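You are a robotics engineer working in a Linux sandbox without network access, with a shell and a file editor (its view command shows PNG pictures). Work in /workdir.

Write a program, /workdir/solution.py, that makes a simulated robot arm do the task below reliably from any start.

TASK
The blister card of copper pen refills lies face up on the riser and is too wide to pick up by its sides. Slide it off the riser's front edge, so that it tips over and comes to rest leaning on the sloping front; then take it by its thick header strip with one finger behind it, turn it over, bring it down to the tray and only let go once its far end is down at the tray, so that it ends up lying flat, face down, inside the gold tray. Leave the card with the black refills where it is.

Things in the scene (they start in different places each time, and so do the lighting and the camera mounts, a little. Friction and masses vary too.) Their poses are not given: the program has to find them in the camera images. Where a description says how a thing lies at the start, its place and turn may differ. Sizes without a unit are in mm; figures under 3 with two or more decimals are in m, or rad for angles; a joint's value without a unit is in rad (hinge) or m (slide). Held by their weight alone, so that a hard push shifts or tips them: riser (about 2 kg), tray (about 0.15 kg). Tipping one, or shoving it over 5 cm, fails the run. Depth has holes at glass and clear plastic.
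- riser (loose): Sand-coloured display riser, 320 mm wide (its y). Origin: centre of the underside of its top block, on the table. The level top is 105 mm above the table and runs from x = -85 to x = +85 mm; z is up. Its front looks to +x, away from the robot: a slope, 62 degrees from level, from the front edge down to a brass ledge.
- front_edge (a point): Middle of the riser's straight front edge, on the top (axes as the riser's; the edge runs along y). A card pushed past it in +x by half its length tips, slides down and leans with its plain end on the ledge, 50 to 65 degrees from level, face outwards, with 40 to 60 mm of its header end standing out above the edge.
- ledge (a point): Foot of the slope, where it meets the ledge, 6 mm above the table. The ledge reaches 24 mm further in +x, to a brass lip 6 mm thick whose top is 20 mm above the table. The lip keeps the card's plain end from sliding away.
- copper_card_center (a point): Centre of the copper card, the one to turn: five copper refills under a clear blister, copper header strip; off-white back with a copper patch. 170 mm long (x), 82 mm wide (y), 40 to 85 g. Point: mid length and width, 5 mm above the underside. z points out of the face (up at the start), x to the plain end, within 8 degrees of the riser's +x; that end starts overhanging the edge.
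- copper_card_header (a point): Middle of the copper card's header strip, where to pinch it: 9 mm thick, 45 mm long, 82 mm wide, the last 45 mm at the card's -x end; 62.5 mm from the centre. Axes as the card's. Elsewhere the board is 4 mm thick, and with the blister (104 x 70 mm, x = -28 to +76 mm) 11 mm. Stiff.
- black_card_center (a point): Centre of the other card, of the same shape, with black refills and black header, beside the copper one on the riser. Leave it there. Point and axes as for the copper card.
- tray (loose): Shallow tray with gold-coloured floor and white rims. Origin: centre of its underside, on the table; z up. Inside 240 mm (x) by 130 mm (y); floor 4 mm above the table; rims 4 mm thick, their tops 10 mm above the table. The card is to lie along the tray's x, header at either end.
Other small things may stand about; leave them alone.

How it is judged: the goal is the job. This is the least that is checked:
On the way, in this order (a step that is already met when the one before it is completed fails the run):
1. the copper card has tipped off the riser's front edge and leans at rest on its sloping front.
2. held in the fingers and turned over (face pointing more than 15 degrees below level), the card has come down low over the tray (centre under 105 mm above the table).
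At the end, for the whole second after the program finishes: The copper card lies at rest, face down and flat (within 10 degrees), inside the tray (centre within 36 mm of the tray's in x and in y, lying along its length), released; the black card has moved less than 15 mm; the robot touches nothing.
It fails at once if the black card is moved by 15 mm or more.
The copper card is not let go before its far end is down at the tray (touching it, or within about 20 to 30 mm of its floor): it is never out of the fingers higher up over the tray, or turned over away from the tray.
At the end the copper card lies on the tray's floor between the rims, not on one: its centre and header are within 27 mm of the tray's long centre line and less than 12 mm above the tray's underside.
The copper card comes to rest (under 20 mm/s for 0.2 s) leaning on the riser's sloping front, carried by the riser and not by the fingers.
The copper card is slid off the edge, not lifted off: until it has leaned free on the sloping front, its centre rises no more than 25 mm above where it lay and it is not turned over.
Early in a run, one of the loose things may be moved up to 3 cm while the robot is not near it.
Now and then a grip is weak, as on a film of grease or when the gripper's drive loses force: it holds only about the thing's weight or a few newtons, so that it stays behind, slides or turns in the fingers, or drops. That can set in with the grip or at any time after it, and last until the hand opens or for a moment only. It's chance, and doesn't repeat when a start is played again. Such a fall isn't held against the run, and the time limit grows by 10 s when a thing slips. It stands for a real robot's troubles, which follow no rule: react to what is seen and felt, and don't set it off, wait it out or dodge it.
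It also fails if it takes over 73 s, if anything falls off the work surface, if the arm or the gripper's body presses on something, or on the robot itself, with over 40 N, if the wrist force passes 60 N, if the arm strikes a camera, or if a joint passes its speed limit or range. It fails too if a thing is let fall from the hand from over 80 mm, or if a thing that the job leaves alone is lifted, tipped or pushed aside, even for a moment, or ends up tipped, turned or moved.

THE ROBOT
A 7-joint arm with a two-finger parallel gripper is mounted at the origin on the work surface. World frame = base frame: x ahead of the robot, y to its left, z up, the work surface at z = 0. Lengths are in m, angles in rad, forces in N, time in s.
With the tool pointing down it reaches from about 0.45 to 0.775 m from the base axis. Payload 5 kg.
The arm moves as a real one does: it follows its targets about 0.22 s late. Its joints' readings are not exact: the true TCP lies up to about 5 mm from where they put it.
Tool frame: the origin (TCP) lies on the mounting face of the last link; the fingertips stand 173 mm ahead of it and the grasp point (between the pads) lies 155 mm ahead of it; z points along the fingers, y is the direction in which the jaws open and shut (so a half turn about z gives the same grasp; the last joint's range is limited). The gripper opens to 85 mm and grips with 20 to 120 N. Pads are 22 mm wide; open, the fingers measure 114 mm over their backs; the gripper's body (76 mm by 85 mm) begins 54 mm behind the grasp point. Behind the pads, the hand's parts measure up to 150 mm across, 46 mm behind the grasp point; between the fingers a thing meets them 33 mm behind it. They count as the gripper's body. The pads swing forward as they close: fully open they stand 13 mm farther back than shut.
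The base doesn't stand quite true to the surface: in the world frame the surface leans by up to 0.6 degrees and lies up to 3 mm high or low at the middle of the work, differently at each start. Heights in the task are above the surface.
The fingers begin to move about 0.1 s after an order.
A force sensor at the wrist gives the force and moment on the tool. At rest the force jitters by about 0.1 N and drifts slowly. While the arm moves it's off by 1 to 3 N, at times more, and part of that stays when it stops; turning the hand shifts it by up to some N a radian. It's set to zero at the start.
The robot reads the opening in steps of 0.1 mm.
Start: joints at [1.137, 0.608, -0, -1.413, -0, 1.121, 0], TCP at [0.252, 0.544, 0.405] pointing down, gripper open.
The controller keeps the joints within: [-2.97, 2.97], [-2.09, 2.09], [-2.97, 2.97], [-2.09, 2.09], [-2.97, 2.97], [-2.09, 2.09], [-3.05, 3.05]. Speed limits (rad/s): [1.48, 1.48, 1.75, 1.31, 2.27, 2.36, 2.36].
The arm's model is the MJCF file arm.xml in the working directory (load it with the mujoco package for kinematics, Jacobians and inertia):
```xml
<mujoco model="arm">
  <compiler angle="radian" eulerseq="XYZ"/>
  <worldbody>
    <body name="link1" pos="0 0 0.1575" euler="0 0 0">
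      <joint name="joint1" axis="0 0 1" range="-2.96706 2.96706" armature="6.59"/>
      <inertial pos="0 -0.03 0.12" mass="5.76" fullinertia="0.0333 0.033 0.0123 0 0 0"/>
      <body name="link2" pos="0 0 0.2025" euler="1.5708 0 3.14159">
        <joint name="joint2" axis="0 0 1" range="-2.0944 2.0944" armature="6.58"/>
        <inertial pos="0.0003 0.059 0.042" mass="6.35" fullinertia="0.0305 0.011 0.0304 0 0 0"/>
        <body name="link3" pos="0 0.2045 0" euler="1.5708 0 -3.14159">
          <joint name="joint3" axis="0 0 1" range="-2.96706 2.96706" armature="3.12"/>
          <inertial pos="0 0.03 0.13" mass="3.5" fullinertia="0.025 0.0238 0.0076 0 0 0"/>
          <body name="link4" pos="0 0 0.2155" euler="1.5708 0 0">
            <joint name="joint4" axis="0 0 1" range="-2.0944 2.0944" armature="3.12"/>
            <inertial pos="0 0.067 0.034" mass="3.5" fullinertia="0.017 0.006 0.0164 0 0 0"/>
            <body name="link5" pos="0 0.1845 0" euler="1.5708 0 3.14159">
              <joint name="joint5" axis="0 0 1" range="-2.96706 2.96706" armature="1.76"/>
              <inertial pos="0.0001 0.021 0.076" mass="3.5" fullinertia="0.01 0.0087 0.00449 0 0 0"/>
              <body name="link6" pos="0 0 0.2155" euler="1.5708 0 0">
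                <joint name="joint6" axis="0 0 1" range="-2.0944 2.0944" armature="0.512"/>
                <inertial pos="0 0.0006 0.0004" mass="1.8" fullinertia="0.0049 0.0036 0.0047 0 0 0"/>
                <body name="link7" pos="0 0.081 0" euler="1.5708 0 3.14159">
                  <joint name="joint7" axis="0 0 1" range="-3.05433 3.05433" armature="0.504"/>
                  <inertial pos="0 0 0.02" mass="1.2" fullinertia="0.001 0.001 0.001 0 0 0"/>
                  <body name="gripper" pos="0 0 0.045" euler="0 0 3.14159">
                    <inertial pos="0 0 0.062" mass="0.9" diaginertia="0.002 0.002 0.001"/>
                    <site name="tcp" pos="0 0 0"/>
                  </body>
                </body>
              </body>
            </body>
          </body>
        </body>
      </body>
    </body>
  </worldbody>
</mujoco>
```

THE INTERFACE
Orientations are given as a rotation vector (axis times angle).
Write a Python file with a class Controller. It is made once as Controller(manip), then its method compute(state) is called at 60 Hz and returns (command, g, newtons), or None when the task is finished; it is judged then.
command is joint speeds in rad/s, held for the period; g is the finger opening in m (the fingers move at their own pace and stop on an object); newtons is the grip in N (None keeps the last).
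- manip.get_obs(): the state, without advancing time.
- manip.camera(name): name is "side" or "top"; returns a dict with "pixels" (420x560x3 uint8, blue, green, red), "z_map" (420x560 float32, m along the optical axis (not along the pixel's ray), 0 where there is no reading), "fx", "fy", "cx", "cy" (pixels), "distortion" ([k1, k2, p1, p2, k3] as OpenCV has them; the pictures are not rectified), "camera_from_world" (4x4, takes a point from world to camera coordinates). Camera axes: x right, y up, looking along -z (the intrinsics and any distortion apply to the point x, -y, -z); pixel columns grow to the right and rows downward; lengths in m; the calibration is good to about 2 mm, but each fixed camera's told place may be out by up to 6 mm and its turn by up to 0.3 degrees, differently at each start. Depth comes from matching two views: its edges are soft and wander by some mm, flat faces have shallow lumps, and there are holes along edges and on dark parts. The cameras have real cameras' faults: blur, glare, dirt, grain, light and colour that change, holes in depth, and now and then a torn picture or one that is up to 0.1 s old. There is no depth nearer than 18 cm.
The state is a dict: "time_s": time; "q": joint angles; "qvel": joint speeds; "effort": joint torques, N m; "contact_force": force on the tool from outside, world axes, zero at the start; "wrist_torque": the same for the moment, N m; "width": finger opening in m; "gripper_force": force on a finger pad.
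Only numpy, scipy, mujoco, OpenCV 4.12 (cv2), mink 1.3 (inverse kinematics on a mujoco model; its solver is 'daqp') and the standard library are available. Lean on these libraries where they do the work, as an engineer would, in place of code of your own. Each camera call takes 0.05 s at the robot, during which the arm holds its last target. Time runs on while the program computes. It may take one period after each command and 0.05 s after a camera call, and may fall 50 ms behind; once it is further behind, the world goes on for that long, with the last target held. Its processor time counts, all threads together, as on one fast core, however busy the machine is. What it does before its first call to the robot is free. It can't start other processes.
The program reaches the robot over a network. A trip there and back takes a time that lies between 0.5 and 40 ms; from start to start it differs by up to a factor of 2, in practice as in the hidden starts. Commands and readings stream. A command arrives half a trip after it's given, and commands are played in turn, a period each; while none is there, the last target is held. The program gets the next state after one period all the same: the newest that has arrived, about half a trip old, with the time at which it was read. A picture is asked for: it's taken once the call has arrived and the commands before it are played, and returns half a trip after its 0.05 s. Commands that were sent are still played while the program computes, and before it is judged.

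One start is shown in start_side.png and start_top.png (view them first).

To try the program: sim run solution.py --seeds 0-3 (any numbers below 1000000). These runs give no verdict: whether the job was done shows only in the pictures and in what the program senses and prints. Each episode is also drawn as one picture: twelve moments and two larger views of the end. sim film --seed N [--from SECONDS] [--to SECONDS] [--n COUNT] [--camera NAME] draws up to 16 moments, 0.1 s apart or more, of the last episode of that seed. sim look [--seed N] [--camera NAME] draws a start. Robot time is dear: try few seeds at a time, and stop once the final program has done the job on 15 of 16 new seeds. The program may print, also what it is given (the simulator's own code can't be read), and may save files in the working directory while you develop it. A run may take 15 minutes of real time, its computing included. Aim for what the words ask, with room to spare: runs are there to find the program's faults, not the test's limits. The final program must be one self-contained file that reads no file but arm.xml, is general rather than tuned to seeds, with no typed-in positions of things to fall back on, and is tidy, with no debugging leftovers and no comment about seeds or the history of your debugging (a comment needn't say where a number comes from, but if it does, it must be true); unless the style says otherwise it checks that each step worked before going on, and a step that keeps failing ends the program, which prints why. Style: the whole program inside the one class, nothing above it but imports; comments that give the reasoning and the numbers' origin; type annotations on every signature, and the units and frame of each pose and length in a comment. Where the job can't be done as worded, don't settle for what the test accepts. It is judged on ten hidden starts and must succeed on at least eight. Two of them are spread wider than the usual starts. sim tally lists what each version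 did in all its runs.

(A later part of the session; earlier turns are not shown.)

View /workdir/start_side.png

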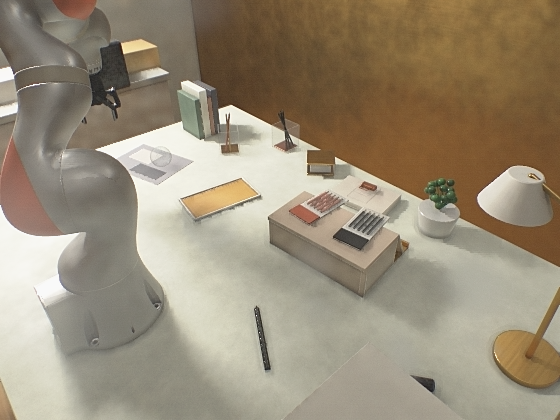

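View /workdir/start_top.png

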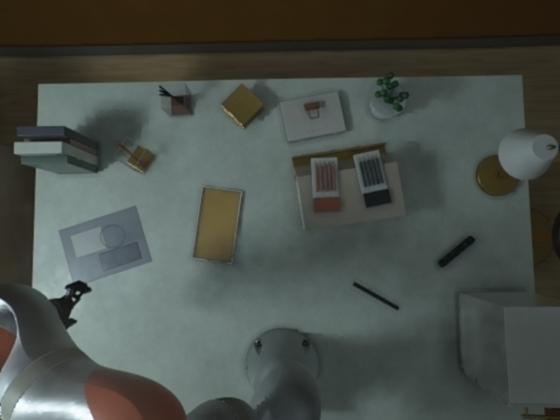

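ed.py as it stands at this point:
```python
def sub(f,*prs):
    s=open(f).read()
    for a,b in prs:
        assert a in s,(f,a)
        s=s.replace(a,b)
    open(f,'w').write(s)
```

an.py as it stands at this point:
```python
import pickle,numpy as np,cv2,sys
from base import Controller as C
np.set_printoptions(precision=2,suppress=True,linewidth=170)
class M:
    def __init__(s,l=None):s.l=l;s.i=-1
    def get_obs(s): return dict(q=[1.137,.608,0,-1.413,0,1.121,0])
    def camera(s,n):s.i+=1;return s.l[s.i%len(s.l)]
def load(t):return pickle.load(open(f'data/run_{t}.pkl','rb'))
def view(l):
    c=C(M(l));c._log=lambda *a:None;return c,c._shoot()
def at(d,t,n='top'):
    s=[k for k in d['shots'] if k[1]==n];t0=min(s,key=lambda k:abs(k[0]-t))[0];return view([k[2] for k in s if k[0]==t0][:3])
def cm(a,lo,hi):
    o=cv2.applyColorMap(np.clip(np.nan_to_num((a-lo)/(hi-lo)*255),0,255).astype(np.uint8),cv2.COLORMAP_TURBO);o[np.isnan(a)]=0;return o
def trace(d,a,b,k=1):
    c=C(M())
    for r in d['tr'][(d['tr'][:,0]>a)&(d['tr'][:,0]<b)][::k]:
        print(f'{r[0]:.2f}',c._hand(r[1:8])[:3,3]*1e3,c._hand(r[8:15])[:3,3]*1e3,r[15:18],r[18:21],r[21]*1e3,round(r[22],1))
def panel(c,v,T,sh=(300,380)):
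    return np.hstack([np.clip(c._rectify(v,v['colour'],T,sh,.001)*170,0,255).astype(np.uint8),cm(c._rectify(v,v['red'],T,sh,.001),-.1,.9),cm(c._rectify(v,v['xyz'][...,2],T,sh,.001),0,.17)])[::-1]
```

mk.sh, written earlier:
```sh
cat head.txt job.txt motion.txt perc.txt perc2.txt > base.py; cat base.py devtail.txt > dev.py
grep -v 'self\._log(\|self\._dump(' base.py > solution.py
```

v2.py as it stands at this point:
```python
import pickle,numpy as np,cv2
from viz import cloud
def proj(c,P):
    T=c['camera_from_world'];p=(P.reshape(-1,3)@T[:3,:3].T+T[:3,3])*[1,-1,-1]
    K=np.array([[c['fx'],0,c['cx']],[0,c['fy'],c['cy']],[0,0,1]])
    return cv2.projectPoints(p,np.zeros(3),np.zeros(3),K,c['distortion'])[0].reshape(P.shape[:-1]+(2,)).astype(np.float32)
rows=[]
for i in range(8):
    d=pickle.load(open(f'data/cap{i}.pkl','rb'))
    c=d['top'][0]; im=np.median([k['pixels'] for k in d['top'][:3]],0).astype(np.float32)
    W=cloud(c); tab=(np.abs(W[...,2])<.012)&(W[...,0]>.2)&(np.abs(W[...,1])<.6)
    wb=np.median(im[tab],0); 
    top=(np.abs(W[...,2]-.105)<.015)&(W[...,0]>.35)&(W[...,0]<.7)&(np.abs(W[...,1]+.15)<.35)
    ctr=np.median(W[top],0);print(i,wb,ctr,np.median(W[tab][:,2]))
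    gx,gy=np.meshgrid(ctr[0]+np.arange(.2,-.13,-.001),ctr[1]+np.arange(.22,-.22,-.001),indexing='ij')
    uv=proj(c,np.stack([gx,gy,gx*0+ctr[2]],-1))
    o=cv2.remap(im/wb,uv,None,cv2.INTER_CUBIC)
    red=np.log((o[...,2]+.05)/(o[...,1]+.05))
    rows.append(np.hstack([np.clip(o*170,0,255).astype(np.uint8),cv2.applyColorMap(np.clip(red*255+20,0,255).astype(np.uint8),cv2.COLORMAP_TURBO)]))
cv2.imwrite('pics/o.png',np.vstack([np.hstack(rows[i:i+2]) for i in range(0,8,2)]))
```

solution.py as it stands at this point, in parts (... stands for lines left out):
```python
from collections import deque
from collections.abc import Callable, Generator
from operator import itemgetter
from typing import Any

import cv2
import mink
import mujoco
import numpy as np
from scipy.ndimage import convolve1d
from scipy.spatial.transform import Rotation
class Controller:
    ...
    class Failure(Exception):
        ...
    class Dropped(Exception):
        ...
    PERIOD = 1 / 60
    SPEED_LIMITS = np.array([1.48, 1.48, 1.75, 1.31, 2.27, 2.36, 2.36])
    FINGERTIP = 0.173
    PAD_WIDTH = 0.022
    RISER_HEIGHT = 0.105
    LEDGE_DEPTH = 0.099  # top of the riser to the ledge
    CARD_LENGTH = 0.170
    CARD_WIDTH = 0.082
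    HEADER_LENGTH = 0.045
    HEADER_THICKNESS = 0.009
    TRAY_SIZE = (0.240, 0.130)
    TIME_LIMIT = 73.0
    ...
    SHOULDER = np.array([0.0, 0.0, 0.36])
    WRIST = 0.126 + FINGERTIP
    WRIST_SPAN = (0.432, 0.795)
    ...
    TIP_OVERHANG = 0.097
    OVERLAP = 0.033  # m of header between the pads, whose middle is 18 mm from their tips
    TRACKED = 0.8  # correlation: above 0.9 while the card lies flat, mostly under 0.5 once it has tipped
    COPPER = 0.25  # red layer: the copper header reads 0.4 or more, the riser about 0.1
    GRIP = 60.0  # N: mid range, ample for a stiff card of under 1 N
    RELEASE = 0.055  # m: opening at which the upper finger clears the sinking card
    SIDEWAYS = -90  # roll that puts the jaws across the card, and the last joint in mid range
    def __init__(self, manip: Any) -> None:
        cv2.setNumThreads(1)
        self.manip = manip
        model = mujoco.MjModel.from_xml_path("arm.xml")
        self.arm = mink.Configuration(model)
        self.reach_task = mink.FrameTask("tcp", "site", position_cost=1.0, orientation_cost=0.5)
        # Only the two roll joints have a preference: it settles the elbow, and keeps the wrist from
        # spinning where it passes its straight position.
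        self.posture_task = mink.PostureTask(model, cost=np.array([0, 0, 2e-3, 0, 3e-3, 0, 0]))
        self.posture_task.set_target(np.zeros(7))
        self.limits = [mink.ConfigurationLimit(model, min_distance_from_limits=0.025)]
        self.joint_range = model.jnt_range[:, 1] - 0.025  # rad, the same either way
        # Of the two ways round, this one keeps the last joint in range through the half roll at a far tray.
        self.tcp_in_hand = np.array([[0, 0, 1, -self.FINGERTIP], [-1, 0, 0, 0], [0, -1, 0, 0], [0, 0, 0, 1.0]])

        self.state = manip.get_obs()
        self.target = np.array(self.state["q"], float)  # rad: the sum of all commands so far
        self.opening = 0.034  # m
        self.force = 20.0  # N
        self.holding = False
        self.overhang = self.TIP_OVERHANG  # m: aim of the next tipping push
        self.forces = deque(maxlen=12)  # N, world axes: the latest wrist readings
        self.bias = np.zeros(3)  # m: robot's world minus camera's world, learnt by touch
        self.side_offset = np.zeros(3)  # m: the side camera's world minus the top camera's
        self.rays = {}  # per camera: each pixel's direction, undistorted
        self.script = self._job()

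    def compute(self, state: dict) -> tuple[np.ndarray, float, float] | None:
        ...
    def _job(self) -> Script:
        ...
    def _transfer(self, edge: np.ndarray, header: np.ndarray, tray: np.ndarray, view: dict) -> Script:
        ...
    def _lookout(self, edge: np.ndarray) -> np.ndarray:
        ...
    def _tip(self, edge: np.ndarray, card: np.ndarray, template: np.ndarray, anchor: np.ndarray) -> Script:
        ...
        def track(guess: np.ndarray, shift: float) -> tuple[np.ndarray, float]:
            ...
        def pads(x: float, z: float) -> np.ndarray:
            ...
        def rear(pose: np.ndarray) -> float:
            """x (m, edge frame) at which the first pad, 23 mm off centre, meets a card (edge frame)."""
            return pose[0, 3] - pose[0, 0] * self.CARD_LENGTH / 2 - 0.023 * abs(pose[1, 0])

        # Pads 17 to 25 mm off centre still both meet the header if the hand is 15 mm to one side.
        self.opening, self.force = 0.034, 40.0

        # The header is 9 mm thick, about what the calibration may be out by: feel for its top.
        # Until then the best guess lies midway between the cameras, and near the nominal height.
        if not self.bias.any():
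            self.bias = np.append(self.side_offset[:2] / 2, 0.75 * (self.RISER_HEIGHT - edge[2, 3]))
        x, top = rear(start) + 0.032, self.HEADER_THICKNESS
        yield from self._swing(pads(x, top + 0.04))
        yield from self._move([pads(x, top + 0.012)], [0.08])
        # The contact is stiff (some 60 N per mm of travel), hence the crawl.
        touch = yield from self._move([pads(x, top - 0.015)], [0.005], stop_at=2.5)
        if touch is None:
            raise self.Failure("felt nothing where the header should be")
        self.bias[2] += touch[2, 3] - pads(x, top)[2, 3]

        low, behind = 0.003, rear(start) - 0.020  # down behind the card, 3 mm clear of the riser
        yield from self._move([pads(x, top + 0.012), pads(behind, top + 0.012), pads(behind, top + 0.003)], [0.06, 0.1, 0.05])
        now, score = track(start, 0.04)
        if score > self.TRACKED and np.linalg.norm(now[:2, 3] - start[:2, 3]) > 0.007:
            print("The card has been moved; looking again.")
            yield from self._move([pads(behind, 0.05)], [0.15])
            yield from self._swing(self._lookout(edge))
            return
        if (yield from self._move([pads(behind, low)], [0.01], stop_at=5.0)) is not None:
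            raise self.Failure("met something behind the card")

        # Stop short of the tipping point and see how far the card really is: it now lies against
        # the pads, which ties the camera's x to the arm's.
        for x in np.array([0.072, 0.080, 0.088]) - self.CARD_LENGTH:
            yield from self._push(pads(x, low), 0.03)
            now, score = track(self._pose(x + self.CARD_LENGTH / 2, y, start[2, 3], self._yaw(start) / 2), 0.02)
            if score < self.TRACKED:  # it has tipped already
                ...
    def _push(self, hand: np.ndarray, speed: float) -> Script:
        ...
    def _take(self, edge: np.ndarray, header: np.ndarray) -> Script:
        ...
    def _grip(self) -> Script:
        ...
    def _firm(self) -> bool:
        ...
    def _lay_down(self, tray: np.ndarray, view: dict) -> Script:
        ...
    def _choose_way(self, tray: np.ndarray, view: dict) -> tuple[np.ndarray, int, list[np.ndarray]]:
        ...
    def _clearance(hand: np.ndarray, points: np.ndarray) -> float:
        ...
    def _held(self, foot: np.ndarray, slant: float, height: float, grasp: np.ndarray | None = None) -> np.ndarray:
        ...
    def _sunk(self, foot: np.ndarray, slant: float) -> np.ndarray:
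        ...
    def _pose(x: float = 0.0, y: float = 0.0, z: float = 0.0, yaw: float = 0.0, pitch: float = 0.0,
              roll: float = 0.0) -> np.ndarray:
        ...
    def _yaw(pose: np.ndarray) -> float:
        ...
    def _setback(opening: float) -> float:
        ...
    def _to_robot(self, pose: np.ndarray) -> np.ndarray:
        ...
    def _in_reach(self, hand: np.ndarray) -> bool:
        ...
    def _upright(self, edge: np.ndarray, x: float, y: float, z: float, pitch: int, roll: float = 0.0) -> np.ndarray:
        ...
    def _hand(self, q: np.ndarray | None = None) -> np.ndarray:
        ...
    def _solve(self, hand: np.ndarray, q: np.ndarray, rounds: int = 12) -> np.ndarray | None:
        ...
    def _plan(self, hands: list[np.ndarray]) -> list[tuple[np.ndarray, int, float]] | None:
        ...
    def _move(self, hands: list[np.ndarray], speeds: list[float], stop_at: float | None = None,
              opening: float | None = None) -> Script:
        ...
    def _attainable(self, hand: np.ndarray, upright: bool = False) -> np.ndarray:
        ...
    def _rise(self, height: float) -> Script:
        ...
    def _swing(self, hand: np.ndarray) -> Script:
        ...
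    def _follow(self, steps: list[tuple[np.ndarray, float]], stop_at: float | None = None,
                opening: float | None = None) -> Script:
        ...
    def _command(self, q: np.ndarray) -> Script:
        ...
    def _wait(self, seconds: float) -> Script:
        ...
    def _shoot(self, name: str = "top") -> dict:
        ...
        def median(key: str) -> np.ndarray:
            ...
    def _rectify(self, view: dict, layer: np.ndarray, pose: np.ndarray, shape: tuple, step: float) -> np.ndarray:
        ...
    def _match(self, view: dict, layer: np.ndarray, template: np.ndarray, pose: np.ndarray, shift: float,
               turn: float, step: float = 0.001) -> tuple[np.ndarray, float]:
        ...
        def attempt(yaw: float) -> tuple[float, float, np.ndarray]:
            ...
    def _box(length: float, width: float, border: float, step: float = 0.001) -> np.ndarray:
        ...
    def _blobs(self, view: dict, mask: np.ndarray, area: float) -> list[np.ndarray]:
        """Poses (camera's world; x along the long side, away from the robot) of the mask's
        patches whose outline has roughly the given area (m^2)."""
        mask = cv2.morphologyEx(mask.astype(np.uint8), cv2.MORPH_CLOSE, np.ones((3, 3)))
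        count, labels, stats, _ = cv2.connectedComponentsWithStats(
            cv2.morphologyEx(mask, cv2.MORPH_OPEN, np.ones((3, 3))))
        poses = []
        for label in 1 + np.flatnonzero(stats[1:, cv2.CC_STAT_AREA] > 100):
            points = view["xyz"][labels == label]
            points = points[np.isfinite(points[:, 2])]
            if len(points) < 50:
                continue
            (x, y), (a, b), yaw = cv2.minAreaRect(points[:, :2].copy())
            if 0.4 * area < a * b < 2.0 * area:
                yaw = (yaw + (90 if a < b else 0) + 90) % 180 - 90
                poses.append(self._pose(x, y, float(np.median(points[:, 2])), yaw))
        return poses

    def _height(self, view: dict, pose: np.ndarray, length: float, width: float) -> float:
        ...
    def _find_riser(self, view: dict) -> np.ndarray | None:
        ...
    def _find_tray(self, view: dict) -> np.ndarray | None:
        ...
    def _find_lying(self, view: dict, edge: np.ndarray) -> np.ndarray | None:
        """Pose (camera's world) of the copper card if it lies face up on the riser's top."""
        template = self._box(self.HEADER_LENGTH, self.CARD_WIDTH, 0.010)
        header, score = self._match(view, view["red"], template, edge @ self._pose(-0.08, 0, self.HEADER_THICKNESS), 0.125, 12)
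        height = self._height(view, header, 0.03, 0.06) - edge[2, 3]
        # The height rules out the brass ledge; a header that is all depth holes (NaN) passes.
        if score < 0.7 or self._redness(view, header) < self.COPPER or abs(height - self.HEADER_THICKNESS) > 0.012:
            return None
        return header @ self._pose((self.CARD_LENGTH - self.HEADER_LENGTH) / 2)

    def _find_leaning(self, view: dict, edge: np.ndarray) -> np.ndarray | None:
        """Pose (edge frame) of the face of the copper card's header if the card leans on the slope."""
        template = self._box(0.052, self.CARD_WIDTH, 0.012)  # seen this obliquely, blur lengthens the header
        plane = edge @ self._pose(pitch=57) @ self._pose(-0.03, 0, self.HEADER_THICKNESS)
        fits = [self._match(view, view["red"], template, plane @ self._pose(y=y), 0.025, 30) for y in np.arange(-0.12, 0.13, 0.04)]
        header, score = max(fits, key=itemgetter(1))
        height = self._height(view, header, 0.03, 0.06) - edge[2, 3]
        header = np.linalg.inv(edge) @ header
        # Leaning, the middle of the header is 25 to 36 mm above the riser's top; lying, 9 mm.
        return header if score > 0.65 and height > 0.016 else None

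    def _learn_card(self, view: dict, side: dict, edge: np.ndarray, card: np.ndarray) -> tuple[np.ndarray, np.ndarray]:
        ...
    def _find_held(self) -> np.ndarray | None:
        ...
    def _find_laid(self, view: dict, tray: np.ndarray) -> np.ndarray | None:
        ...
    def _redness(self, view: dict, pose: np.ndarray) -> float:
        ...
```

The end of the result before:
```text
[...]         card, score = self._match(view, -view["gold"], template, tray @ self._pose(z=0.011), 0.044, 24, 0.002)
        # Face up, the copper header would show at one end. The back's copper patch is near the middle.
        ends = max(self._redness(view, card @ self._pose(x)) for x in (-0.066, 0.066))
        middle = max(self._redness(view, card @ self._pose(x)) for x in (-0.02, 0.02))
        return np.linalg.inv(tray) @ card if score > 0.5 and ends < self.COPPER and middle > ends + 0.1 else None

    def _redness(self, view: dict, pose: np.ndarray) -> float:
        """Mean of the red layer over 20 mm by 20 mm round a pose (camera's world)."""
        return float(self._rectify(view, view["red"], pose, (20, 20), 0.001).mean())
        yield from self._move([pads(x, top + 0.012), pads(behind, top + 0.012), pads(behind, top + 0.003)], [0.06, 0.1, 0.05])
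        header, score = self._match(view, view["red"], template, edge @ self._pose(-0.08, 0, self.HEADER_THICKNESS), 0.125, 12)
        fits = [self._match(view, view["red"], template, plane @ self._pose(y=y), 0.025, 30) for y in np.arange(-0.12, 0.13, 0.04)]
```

```bash
cd /workdir; python - <<'E'
from ed import sub
sub('head.txt',("import Callable, Generator","import Generator"),
("        self.holding = False\n","        self.holding = False\n        self.looked_again = False\n"))
sub('job.txt',
("""        yield from self._move([pads(x, top + 0.012), pads(behind, top + 0.012), pads(behind, top + 0.003)], [0.06, 0.1, 0.05])
""","""        yield from self._move([pads(x, top + 0.012), pads(behind, top + 0.012), pads(behind, top + 0.003)],
                              [0.06, 0.1, 0.05])
"""),
("""        if score > self.TRACKED and np.linalg.norm(now[:2, 3] - start[:2, 3]) > 0.007:
            print("The card has been moved; looking again.")
            yield from self._move([pads(behind, 0.05)], [0.15])
""","""        # A card that can't be made out gets one fresh look; after that, it's the picture that is poor.
        if np.linalg.norm(now[:2, 3] - start[:2, 3]) > 0.007 if score > self.TRACKED else not self.looked_again:
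            print("The card isn't where it was; looking again.")
            yield from self._move([pads(behind, 0.05)], [0.15])
            self.bias, self.looked_again = np.zeros(3), True  # the touch may have missed the header
"""),
("""        if np.linalg.norm(now[:2, 3] - start[:2, 3]) > 0.007 if score > self.TRACKED else not self.looked_again:
""","""        shifted = np.linalg.norm(now[:2, 3] - start[:2, 3]) > 0.007
        if shifted if score > self.TRACKED else not self.looked_again:
"""),
("# it has tipped already","# tipped already, or not to be made out"))
sub('perc.txt',("count, labels, stats","_, labels, stats"))
sub('perc2.txt',
("""        header, score = self._match(view, view["red"], template, edge @ self._pose(-0.08, 0, self.HEADER_THICKNESS), 0.125, 12)
""","""        plane = edge @ self._pose(-0.08, 0, self.HEADER_THICKNESS)
        header, score = self._match(view, view["red"], template, plane, 0.125, 12)
"""),
("0.025, 30) for y in","0.025, 30)\n                for y in"),
("score > 0.65 and height > 0.016 else","score > 0.65 and not height < 0.016 else"))
E
sh mk.sh; python -m pyflakes solution.py 2>/dev/null; sed -n 275,420p solution.py; sim run solution.py --seeds 100-107
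```

```text
solution.py:336:9: local variable 'touch' is assigned to but never used
        # The foot can stand 57 to 73 mm ahead of the edge; the middle leaves room both ways.
        # At 75 degrees a card that is lost falls back onto the slope.
        foot = self._to_robot(edge) @ self._pose(0.065, y, 0.001 - self.LEDGE_DEPTH)
        grips = (foot @ self._pose(pitch=pitch) @ self._pose(self.OVERLAP - self.CARD_LENGTH) for pitch in range(75, 87))
        grip = next((hand for hand in grips if self._in_reach(hand)), None)
        if grip is None:
            raise self.Failure("the leaning card is out of reach")

        self.opening, self.force = 0.065, 20.0
        yield from self._swing(above)
        if (yield from self._move([astride], [0.04], stop_at=6.0)) is not None:
            print("A finger met something on the way down.")
            return False
        yield from self._move([grip], [0.035], stop_at=12.0, opening=0.022)
        # Lifted, the foot is 40 mm above the riser's top: it clears the black card even if it has slid.
        free, lifted = self._pose(z=0.025) @ grip, self._pose(z=self.LEDGE_DEPTH + 0.04) @ grip
        for _ in range(3):
            yield from self._grip()
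            if self._firm():
                self.holding = True
                yield from self._move([free, lifted], [0.06, 0.15])
                if self._firm():
                    return True
                yield from self._move([self._pose(z=0.04) @ grip], [0.15])
                yield from self._move([grip], [0.025], stop_at=4.0)
            print("The grip isn't firm; standing the card on the ledge and taking it anew.")
            self.holding, self.opening = False, 0.035
            yield from self._wait(0.6)
            yield from self._move([grip], [0.035], stop_at=12.0)
        yield from self._move([astride], [0.04], opening=0.065)
        return False

    def _grip(self) -> Script:
        """Shut slowly and softly, so that the card can settle between the pads, then hard."""
        self.force = 20.0
        for opening in np.linspace(self.opening, 0.0, 40):
            self.opening = float(opening)
            yield from self._command(self.target)
        yield from self._wait(0.2)
        self.force = self.GRIP
        yield from self._wait(0.4)

    def _firm(self) -> bool:
        """Whether the pads press on something as thick as the header with at least half the force asked for."""
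        return abs(self.state["width"] - self.HEADER_THICKNESS) < 0.003 and self.state["gripper_force"] > self.GRIP / 2

    def _lay_down(self, tray: np.ndarray, view: dict) -> Script:
        """Carry the card to the tray (camera's world), turn it over, set its far end down and let it sink flat."""
        foot, slant, approach = self._choose_way(tray, view)
        yield from self._move(approach, [0.3, 0.3, 0.18])

        # Aim the card itself, which may have slid or turned in the fingers.
        grasp = self._find_held()
        for slant in range(slant, 71, 5):
            near, down = self._held(foot, slant, 0.03, grasp), self._held(foot, slant, -0.014, grasp)
            if self._plan([near, down]) is not None:
                break
        else:
            raise self.Failure("the card sits so askew in the fingers that it can't be set down")
        yield from self._move([near], [0.06], stop_at=4.0)
        # A weak grip passes on too little force to feel the floor, but the end is down all the same.
        touch = yield from self._move([down], [0.02], stop_at=2.5)

        # The header lies on the lower pad as the hand opens and sinks, then slides off its tip.
        # The grip is loosened first, or sinking would press the card into the floor.
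        self.holding, self.opening = False, 0.016
        yield from self._wait(0.4)
        sunk = self._sunk(foot, slant)
        sunk[:3, 3] += foot[:3, 1] * (foot[:3, 1] @ (self._hand()[:3, 3] - sunk[:3, 3]))  # no sideways drag
        yield from self._move([self._attainable(sunk)], [0.06], stop_at=8.0, opening=self.RELEASE)
        self.opening = self.RELEASE
        yield from self._move([self._attainable(self._hand() @ self._pose(-0.05))], [0.06])

    def _choose_way(self, tray: np.ndarray, view: dict) -> tuple[np.ndarray, int, list[np.ndarray]]:
        """The flattest way of laying the card in the tray (camera's world) that the arm can follow.

        At a near tray the hand swings through the vertical and points back at the robot; at a
        far one it rolls half a turn and points away. Returns the frame of the card's foot (robot's
        world, on the tray's floor, x from header to foot), the card's slant and the hand poses
        (robot's world) that lead to 45 mm above there.
        """
        # What stands on the table, less the robot's base and its hand at the lookout (robot's world).
        points = view["xyz"][::2, ::2].reshape(-1, 3) + self.bias
        things = points[(points[:, 2] > 0.025) & (points[:, 2] < 0.28) & (np.hypot(points[:, 0], points[:, 1]) > 0.2)]
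        here, ways = self._hand(), []
        # Below 35 degrees the wrist gets near the table; above 65 the card is barely turned over.
        for slant in range(35, 66, 5):
            for yaw in (0, 180):
                # A steep card slips forward as it sinks, like a ladder, so it starts farther back.
                foot = self._to_robot(tray) @ self._pose(yaw=yaw) @ self._pose(self.CARD_LENGTH / 2 - 0.0006 * (slant - 35))
                # The card hangs upright until it is over the tray; pointing away keeps a far one in reach.
                over = foot @ self._pose(-self.CARD_LENGTH / 2, pitch=90 if yaw else 75, roll=180)
                over[2, 3] = here[2, 3]
                midway = self._pose(*(here[:3, 3] + over[:3, 3]) / 2, pitch=90, roll=0 if yaw else self.SIDEWAYS)
                sunk = self._sunk(foot, slant)
                path = [midway, over, self._held(foot, slant, 0.045), self._held(foot, slant, -0.014), sunk,
                        sunk @ self._pose(-0.05)]
                if all(map(self._in_reach, path)):
                    room = min(self._clearance(hand, things) for hand in path[3:])
                    # Each mm that is missing from 25 mm of room weighs as much as 2 degrees of slant.
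                    ways.append((slant + 2000 * max(0.0, 0.025 - room), foot, slant, path))
        for _, foot, slant, path in sorted(ways, key=itemgetter(0)):
            if self._plan(path) is not None:
                return foot, slant, path[:3]
        raise self.Failure("the tray is out of reach")

    @staticmethod
    def _clearance(hand: np.ndarray, points: np.ndarray) -> float:
        """Least gap (m) between points and balls round the hand and wrist at a pose (both robot's world)."""
        balls = ((0.06, 0.055), (0.12, 0.05), (0.18, 0.055), (0.24, 0.07), (0.30, 0.09))  # m: behind the tips, radius
        return min(np.linalg.norm(points - (hand[:3, 3] - back * hand[:3, 0]), axis=1).min(initial=1.0) - radius
                   for back, radius in balls)

    def _held(self, foot: np.ndarray, slant: float, height: float, grasp: np.ndarray | None = None) -> np.ndarray:
        """Hand pose (robot's world) that holds the card face down at a slant, its end height m above foot.

        grasp is the card's pose in the hand frame, if it has been measured.
        """
        if grasp is None:
            grasp = self._pose(self.CARD_LENGTH / 2 - self.OVERLAP)
        card = foot @ self._pose(z=height + 0.002, pitch=slant, roll=180) @ self._pose(-self.CARD_LENGTH / 2)
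        return card @ np.linalg.inv(grasp)

    def _sunk(self, foot: np.ndarray, slant: float) -> np.ndarray:
        """Hand pose (robot's world) at which the header's end, 22 mm up the lower pad, is 45 mm above the floor."""
        height = 0.045
        end = foot @ self._pose(-np.sqrt(self.CARD_LENGTH**2 - height**2), 0, height)
        on_pad = self._pose(0.022 + self._setback(self.RELEASE), 0, -self.RELEASE / 2)
        hands = [end @ self._pose(pitch=slant + steeper, roll=180) @ on_pad for steeper in (0, 5, 10, 15)]
        return next((hand for hand in hands if self._in_reach(hand) and self._in_reach(hand @ self._pose(-0.05))), hands[0])

    # ------------------------------------------------------------------ geometry

    @staticmethod
    def _pose(x: float = 0.0, y: float = 0.0, z: float = 0.0, yaw: float = 0.0, pitch: float = 0.0,
              roll: float = 0.0) -> np.ndarray:
        """Pose at x, y, z (m) in its parent's frame; a pitch of 90 degrees points its x down."""
        pose = np.eye(4)
        pose[:3, :3] = Rotation.from_euler("ZYX", [yaw, pitch, roll], degrees=True).as_matrix()
        pose[:3, 3] = x, y, z
        return pose

    @staticmethod
    def _yaw(pose: np.ndarray) -> float:
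        """Heading (degrees) of a pose's x in its parent's frame."""
        return float(np.degrees(np.arctan2(pose[1, 0], pose[0, 0])))
seed 100: ran (49.58 s, 0.8 s of it while the program computed)
  peaks (forces smoothed over 0.04 s; joint_speed as a share of its limit): {'wrist_N': 9.44, 'joint_speed': 0.6}
  printed:
    The card lies face down in the tray.
seed 101: ran (48.66 s, 0.79 s of it while the program computed)
  peaks (forces smoothed over 0.04 s; joint_speed as a share of its limit): {'wrist_N': 12.25, 'joint_speed': 0.6}
  printed:
    The card lies face down in the tray.
seed 102: ran (48.8 s, 0.71 s of it while the program computed)
  peaks (forces smoothed over 0.04 s; joint_speed as a share of its limit): {'wrist_N': 9.79, 'joint_speed': 0.6}
  printed:
    The card lies face down in the tray.
seed 103: ran (49.85 s, 0.74 s of it while the program computed)
  peaks (forces smoothed over 0.04 s; joint_speed as a share of its limit): {'wrist_N': 10.81, 'joint_speed': 0.6}
  printed:
    The card lies face down in the tray.
seed 104: ran (52.24 s, 0.71 s of it while the program computed)
  peaks (forces smoothed over 0.04 s; joint_speed as a share of its limit): {'wrist_N': 14.4, 'joint_speed': 0.6}
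  printed:
    The grip isn't firm; standing the card on the ledge and taking it anew.
    The card lies face down in the tray.
seed 105: ran (48.55 s, 0.73 s of it while the program computed)
  peaks (forces smoothed over 0.04 s; joint_speed as a share of its limit): {'wrist_N': 9.17, 'joint_speed': 0.6}
  printed:
    The card lies face down in the tray.
seed 106: ran (48.83 s, 0.68 s of it while the program computed)
  peaks (forces smoothed over 0.04 s; joint_speed as a share of its limit): {'wrist_N': 8.17, 'joint_speed': 0.6}
  printed:
    The card lies face down in the tray.
seed 107: ran (49.52 s, 0.69 s of it while the program computed)
  peaks (forces smoothed over 0.04 s; joint_speed as a share of its limit): {'wrist_N': 10.86, 'joint_speed': 0.6}
  printed:
    The card lies face down in the tray.
seed 100 drawn, picture: /workdir/pics/film_40_100.png
seed 101 drawn, picture: /workdir/pics/film_40_101.png
seed 102 drawn, picture: /workdir/pics/film_40_102.png
seed 103 drawn, picture: /workdir/pics/film_40_103.png
seed 104 drawn, picture: /workdir/pics/film_40_104.png
seed 105 drawn, picture: /workdir/pics/film_40_105.png
seed 106 drawn, picture: /workdir/pics/film_40_106.png
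seed 107 drawn, picture: /workdir/pics/film_40_107.png
8 run
```

```bash
cd /workdir; python - <<'E'
from ed import sub
sub('job.txt',("        touch = yield from self._move([down]","        yield from self._move([down]"),
("        self._log(\"touch\", None if touch is None else touch[2, 3] - self._held(foot, slant, 0, grasp)[2, 3])\n",""))
E
sh mk.sh; python -m pyflakes solution.py; sim run solution.py --seeds 108-115 | grep -v drawn
python - <<'E'
import cv2,glob,numpy as np
o=[]
for s in range(100,116):
    im=cv2.imread(glob.glob(f'pics/film_*_{s}.png')[0])[675+70:675+330,100:500].copy()
    cv2.putText(im,str(s),(5,250),0,.7,(0,255,255),2);o.append(cv2.resize(im,None,fx=1.2,fy=1.2))
cv2.imwrite('pics/o.png',np.vstack([np.hstack(o[i:i+4]) for i in range(0,16,4)]))
E
```

View /workdir/pics/o.png

```text
seed 108: ran (49.67 s, 0.74 s of it while the program computed)
  peaks (forces smoothed over 0.04 s; joint_speed as a share of its limit): {'wrist_N': 10.92, 'joint_speed': 0.6}
  printed:
    The card lies face down in the tray.
seed 109: ran (48.57 s, 0.79 s of it while the program computed)
  peaks (forces smoothed over 0.04 s; joint_speed as a share of its limit): {'wrist_N': 10.16, 'joint_speed': 0.6}
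  printed:
    The card lies face down in the tray.
seed 110: ran (49.64 s, 0.83 s of it while the program computed)
  peaks (forces smoothed over 0.04 s; joint_speed as a share of its limit): {'wrist_N': 10.94, 'joint_speed': 0.6}
  printed:
    The card lies face down in the tray.
seed 111: ran (48.31 s, 0.75 s of it while the program computed)
  peaks (forces smoothed over 0.04 s; joint_speed as a share of its limit): {'wrist_N': 10.24, 'joint_speed': 0.6}
  printed:
    The card lies face down in the tray.
seed 112: ran (50.47 s, 0.82 s of it while the program computed)
  peaks (forces smoothed over 0.04 s; joint_speed as a share of its limit): {'wrist_N': 9.56, 'joint_speed': 0.6}
  printed:
    The card lies face down in the tray.
seed 113: ran (49.49 s, 0.77 s of it while the program computed)
  peaks (forces smoothed over 0.04 s; joint_speed as a share of its limit): {'wrist_N': 9.09, 'joint_speed': 0.6}
  printed:
    The card lies face down in the tray.
seed 114: ran (49.97 s, 0.8 s of it while the program computed)
  peaks (forces smoothed over 0.04 s; joint_speed as a share of its limit): {'wrist_N': 10.0, 'joint_speed': 0.6}
  printed:
    The card lies face down in the tray.
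seed 115: ran (49.69 s, 0.73 s of it while the program computed)
  peaks (forces smoothed over 0.04 s; joint_speed as a share of its limit): {'wrist_N': 8.68, 'joint_speed': 0.6}
  printed:
    The card lies face down in the tray.
8 run
```

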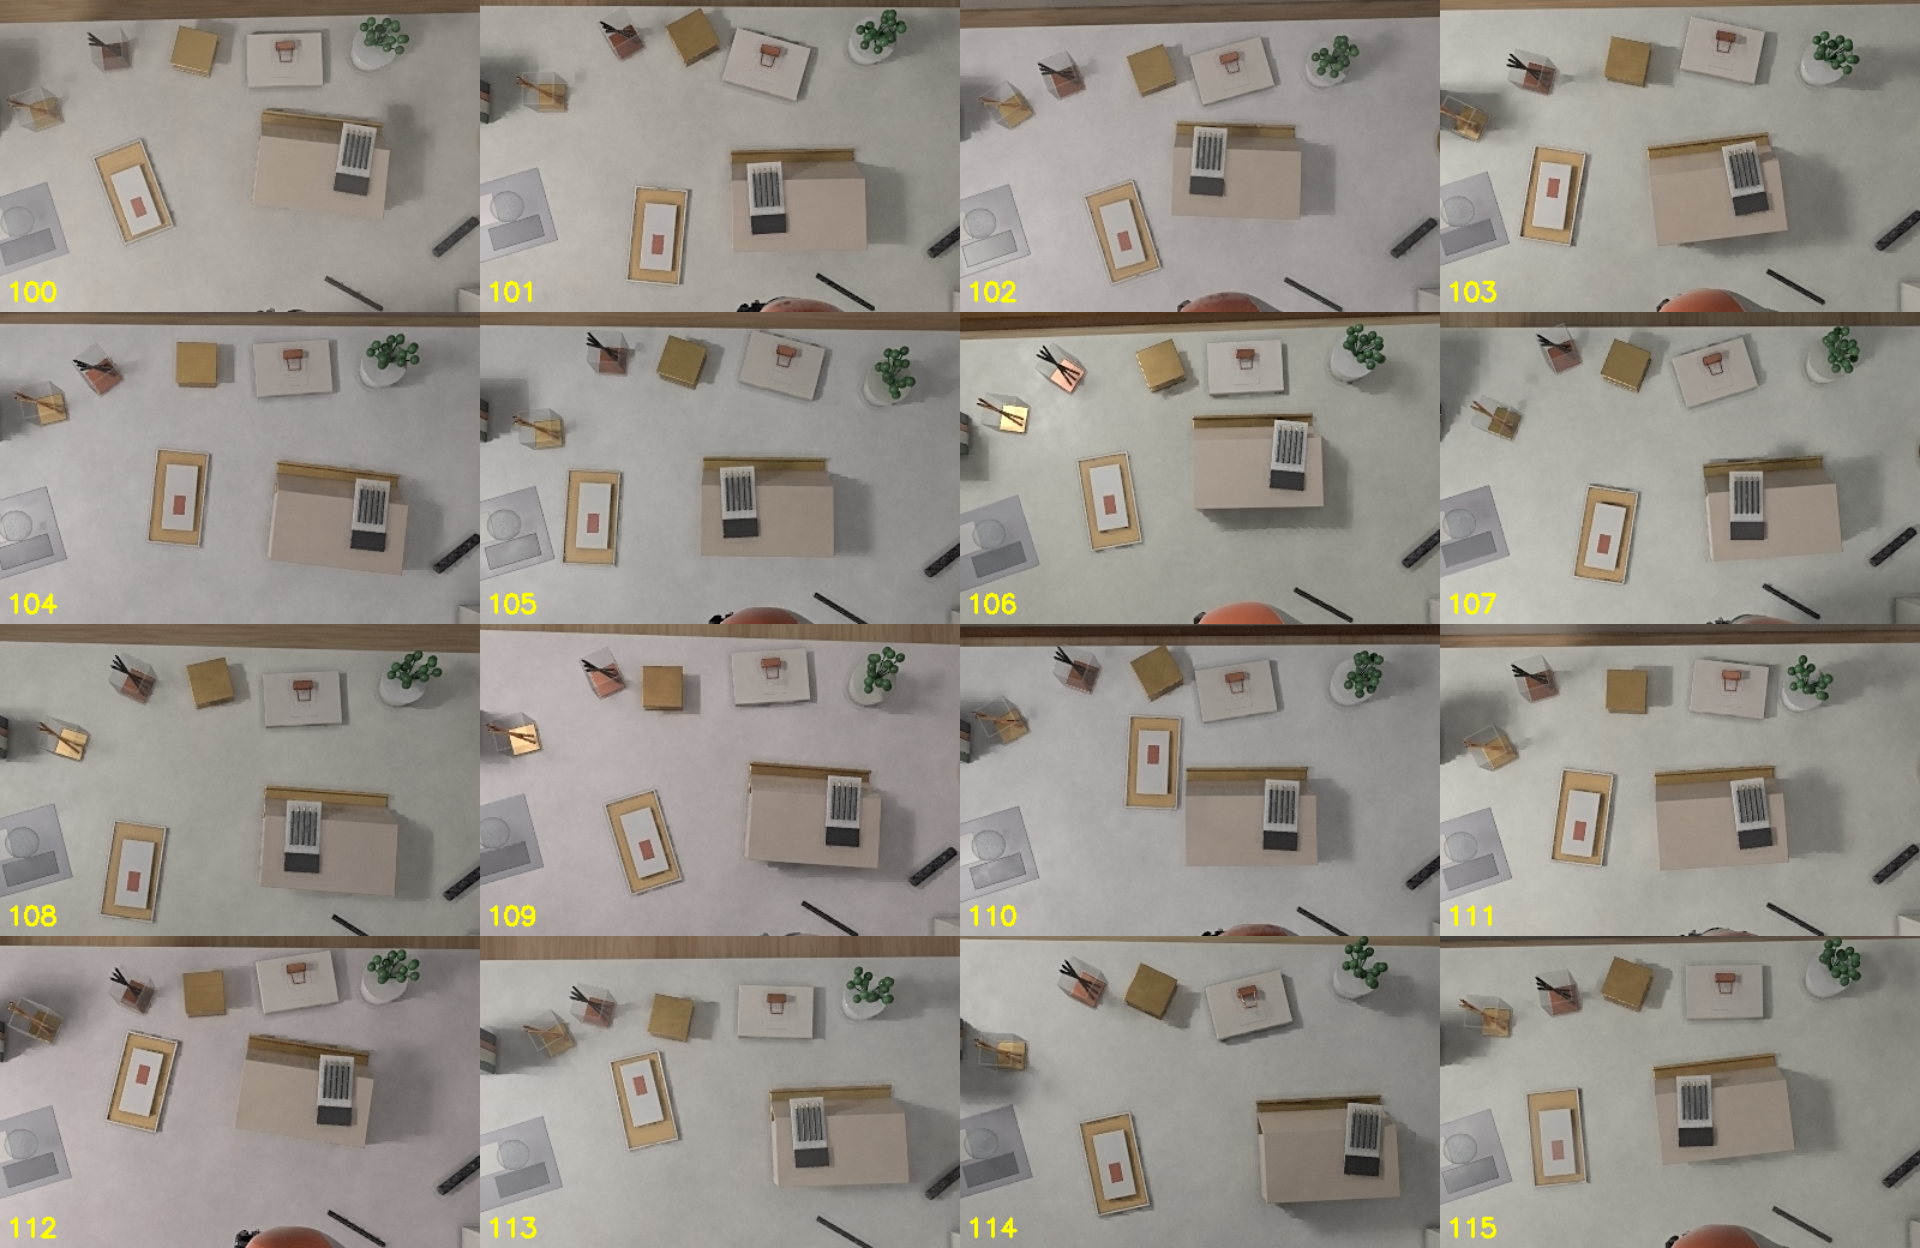

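```bash
cd /workdir; python - <<'E'
from an import *
import glob
for f in glob.glob('data/run_*.pkl'):
    d=pickle.load(open(f,'rb'));T=[s for s in d['shots'] if s[1]=='top' and s[0]>1]
    if T[-1][0]<45 or f[9:15]=='75a796':continue
    for s in T:s[2]['z_map']=s[2]['z_map'].astype(np.float32)
    c,v=view([T[0][2]]);e=c._find_riser(v);_,w=view([T[-1][2]])
    h,_=c._match(v,-v['colour'][...,2],c._box(.045,.082,.01),e@c._pose(-.1,0,.009),.11,9);k=h@c._pose(.0625)
    p,s=c._match(w,w['colour'],c._rectify(v,v['colour'],k,(170,80),.001),k,.02,3)
    print(f[9:15],round(np.linalg.norm(p[:2,3]-k[:2,3])*1e3,1),round(s,2))
E
sim film --seed 110 --from 32 --to 45 --n 12 --camera side; sim tally | tail -15; grep -n "_log\|_dump\|seed" solution.py
```

```text
e9ac22 0.0 1.0
441a93 0.0 0.98
ad90a9 0.0 1.0
97f7a4 0.0 1.0
ac1fe3 0.0 1.0
ce538c 0.0 1.0
92f8ed 0.0 1.0
2a8f37 0.0 1.0
44e7a4 0.0 1.0
7d4c6f 0.0 1.0
dc4b64 0.0 1.0
37f02d 0.0 1.0
57dfd2 0.0 1.0
c89b4e 0.0 1.0
203473 0.0 1.0
picture: /workdir/pics/part_2_110.png
version 1, cap.py: 8 runs, on seeds 0-7; peak wrist force 0 N, highest fall 0 mm, largest shift of a thing to be left alone 0 mm
version 2, dev.py: 2 runs, on seeds 0,5; peak wrist force 46 N, highest fall 7 mm, largest shift of a thing to be left alone 0 mm
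version 3, dev.py: 4 runs, on seeds 0-3; peak wrist force 13 N, highest fall 25 mm, largest shift of a thing to be left alone 0 mm
version 4, dev.py: 8 runs, on seeds 10-17; peak wrist force 13 N, highest fall 10 mm, largest shift of a thing to be left alone 0 mm
version 5, dev.py: 8 runs, on seeds 2-3,11,14,17,20-22; peak wrist force 11 N, highest fall 9 mm, largest shift of a thing to be left alone 0 mm
version 6, inj.py: 2 runs, on seeds 3,15; peak wrist force 11 N, highest fall 38 mm, largest shift of a thing to be left alone 0 mm
version 7, solution.py: 8 runs, on seeds 100-107; peak wrist force 14 N, highest fall 10 mm, largest shift of a thing to be left alone 0 mm
version 8, solution.py as it stands: 8 runs, on seeds 108-115; peak wrist force 11 N, highest fall 10 mm, largest shift of a thing to be left alone 0 mm
```

View /workdir/pics/part_2_110.png

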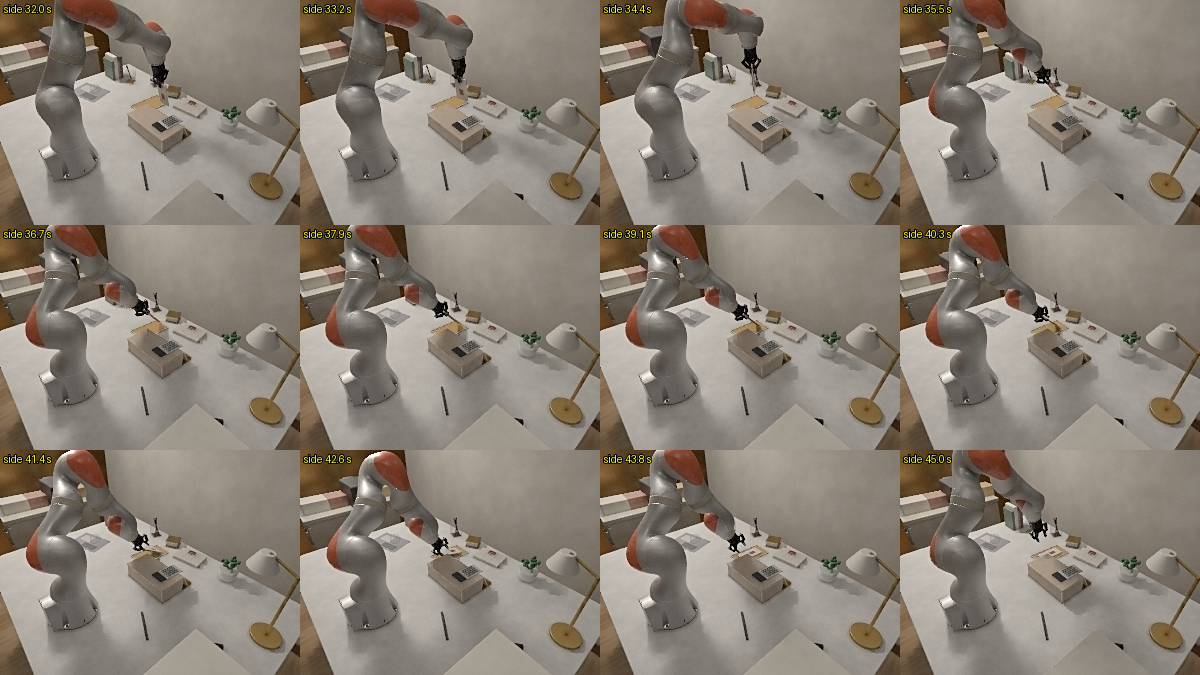

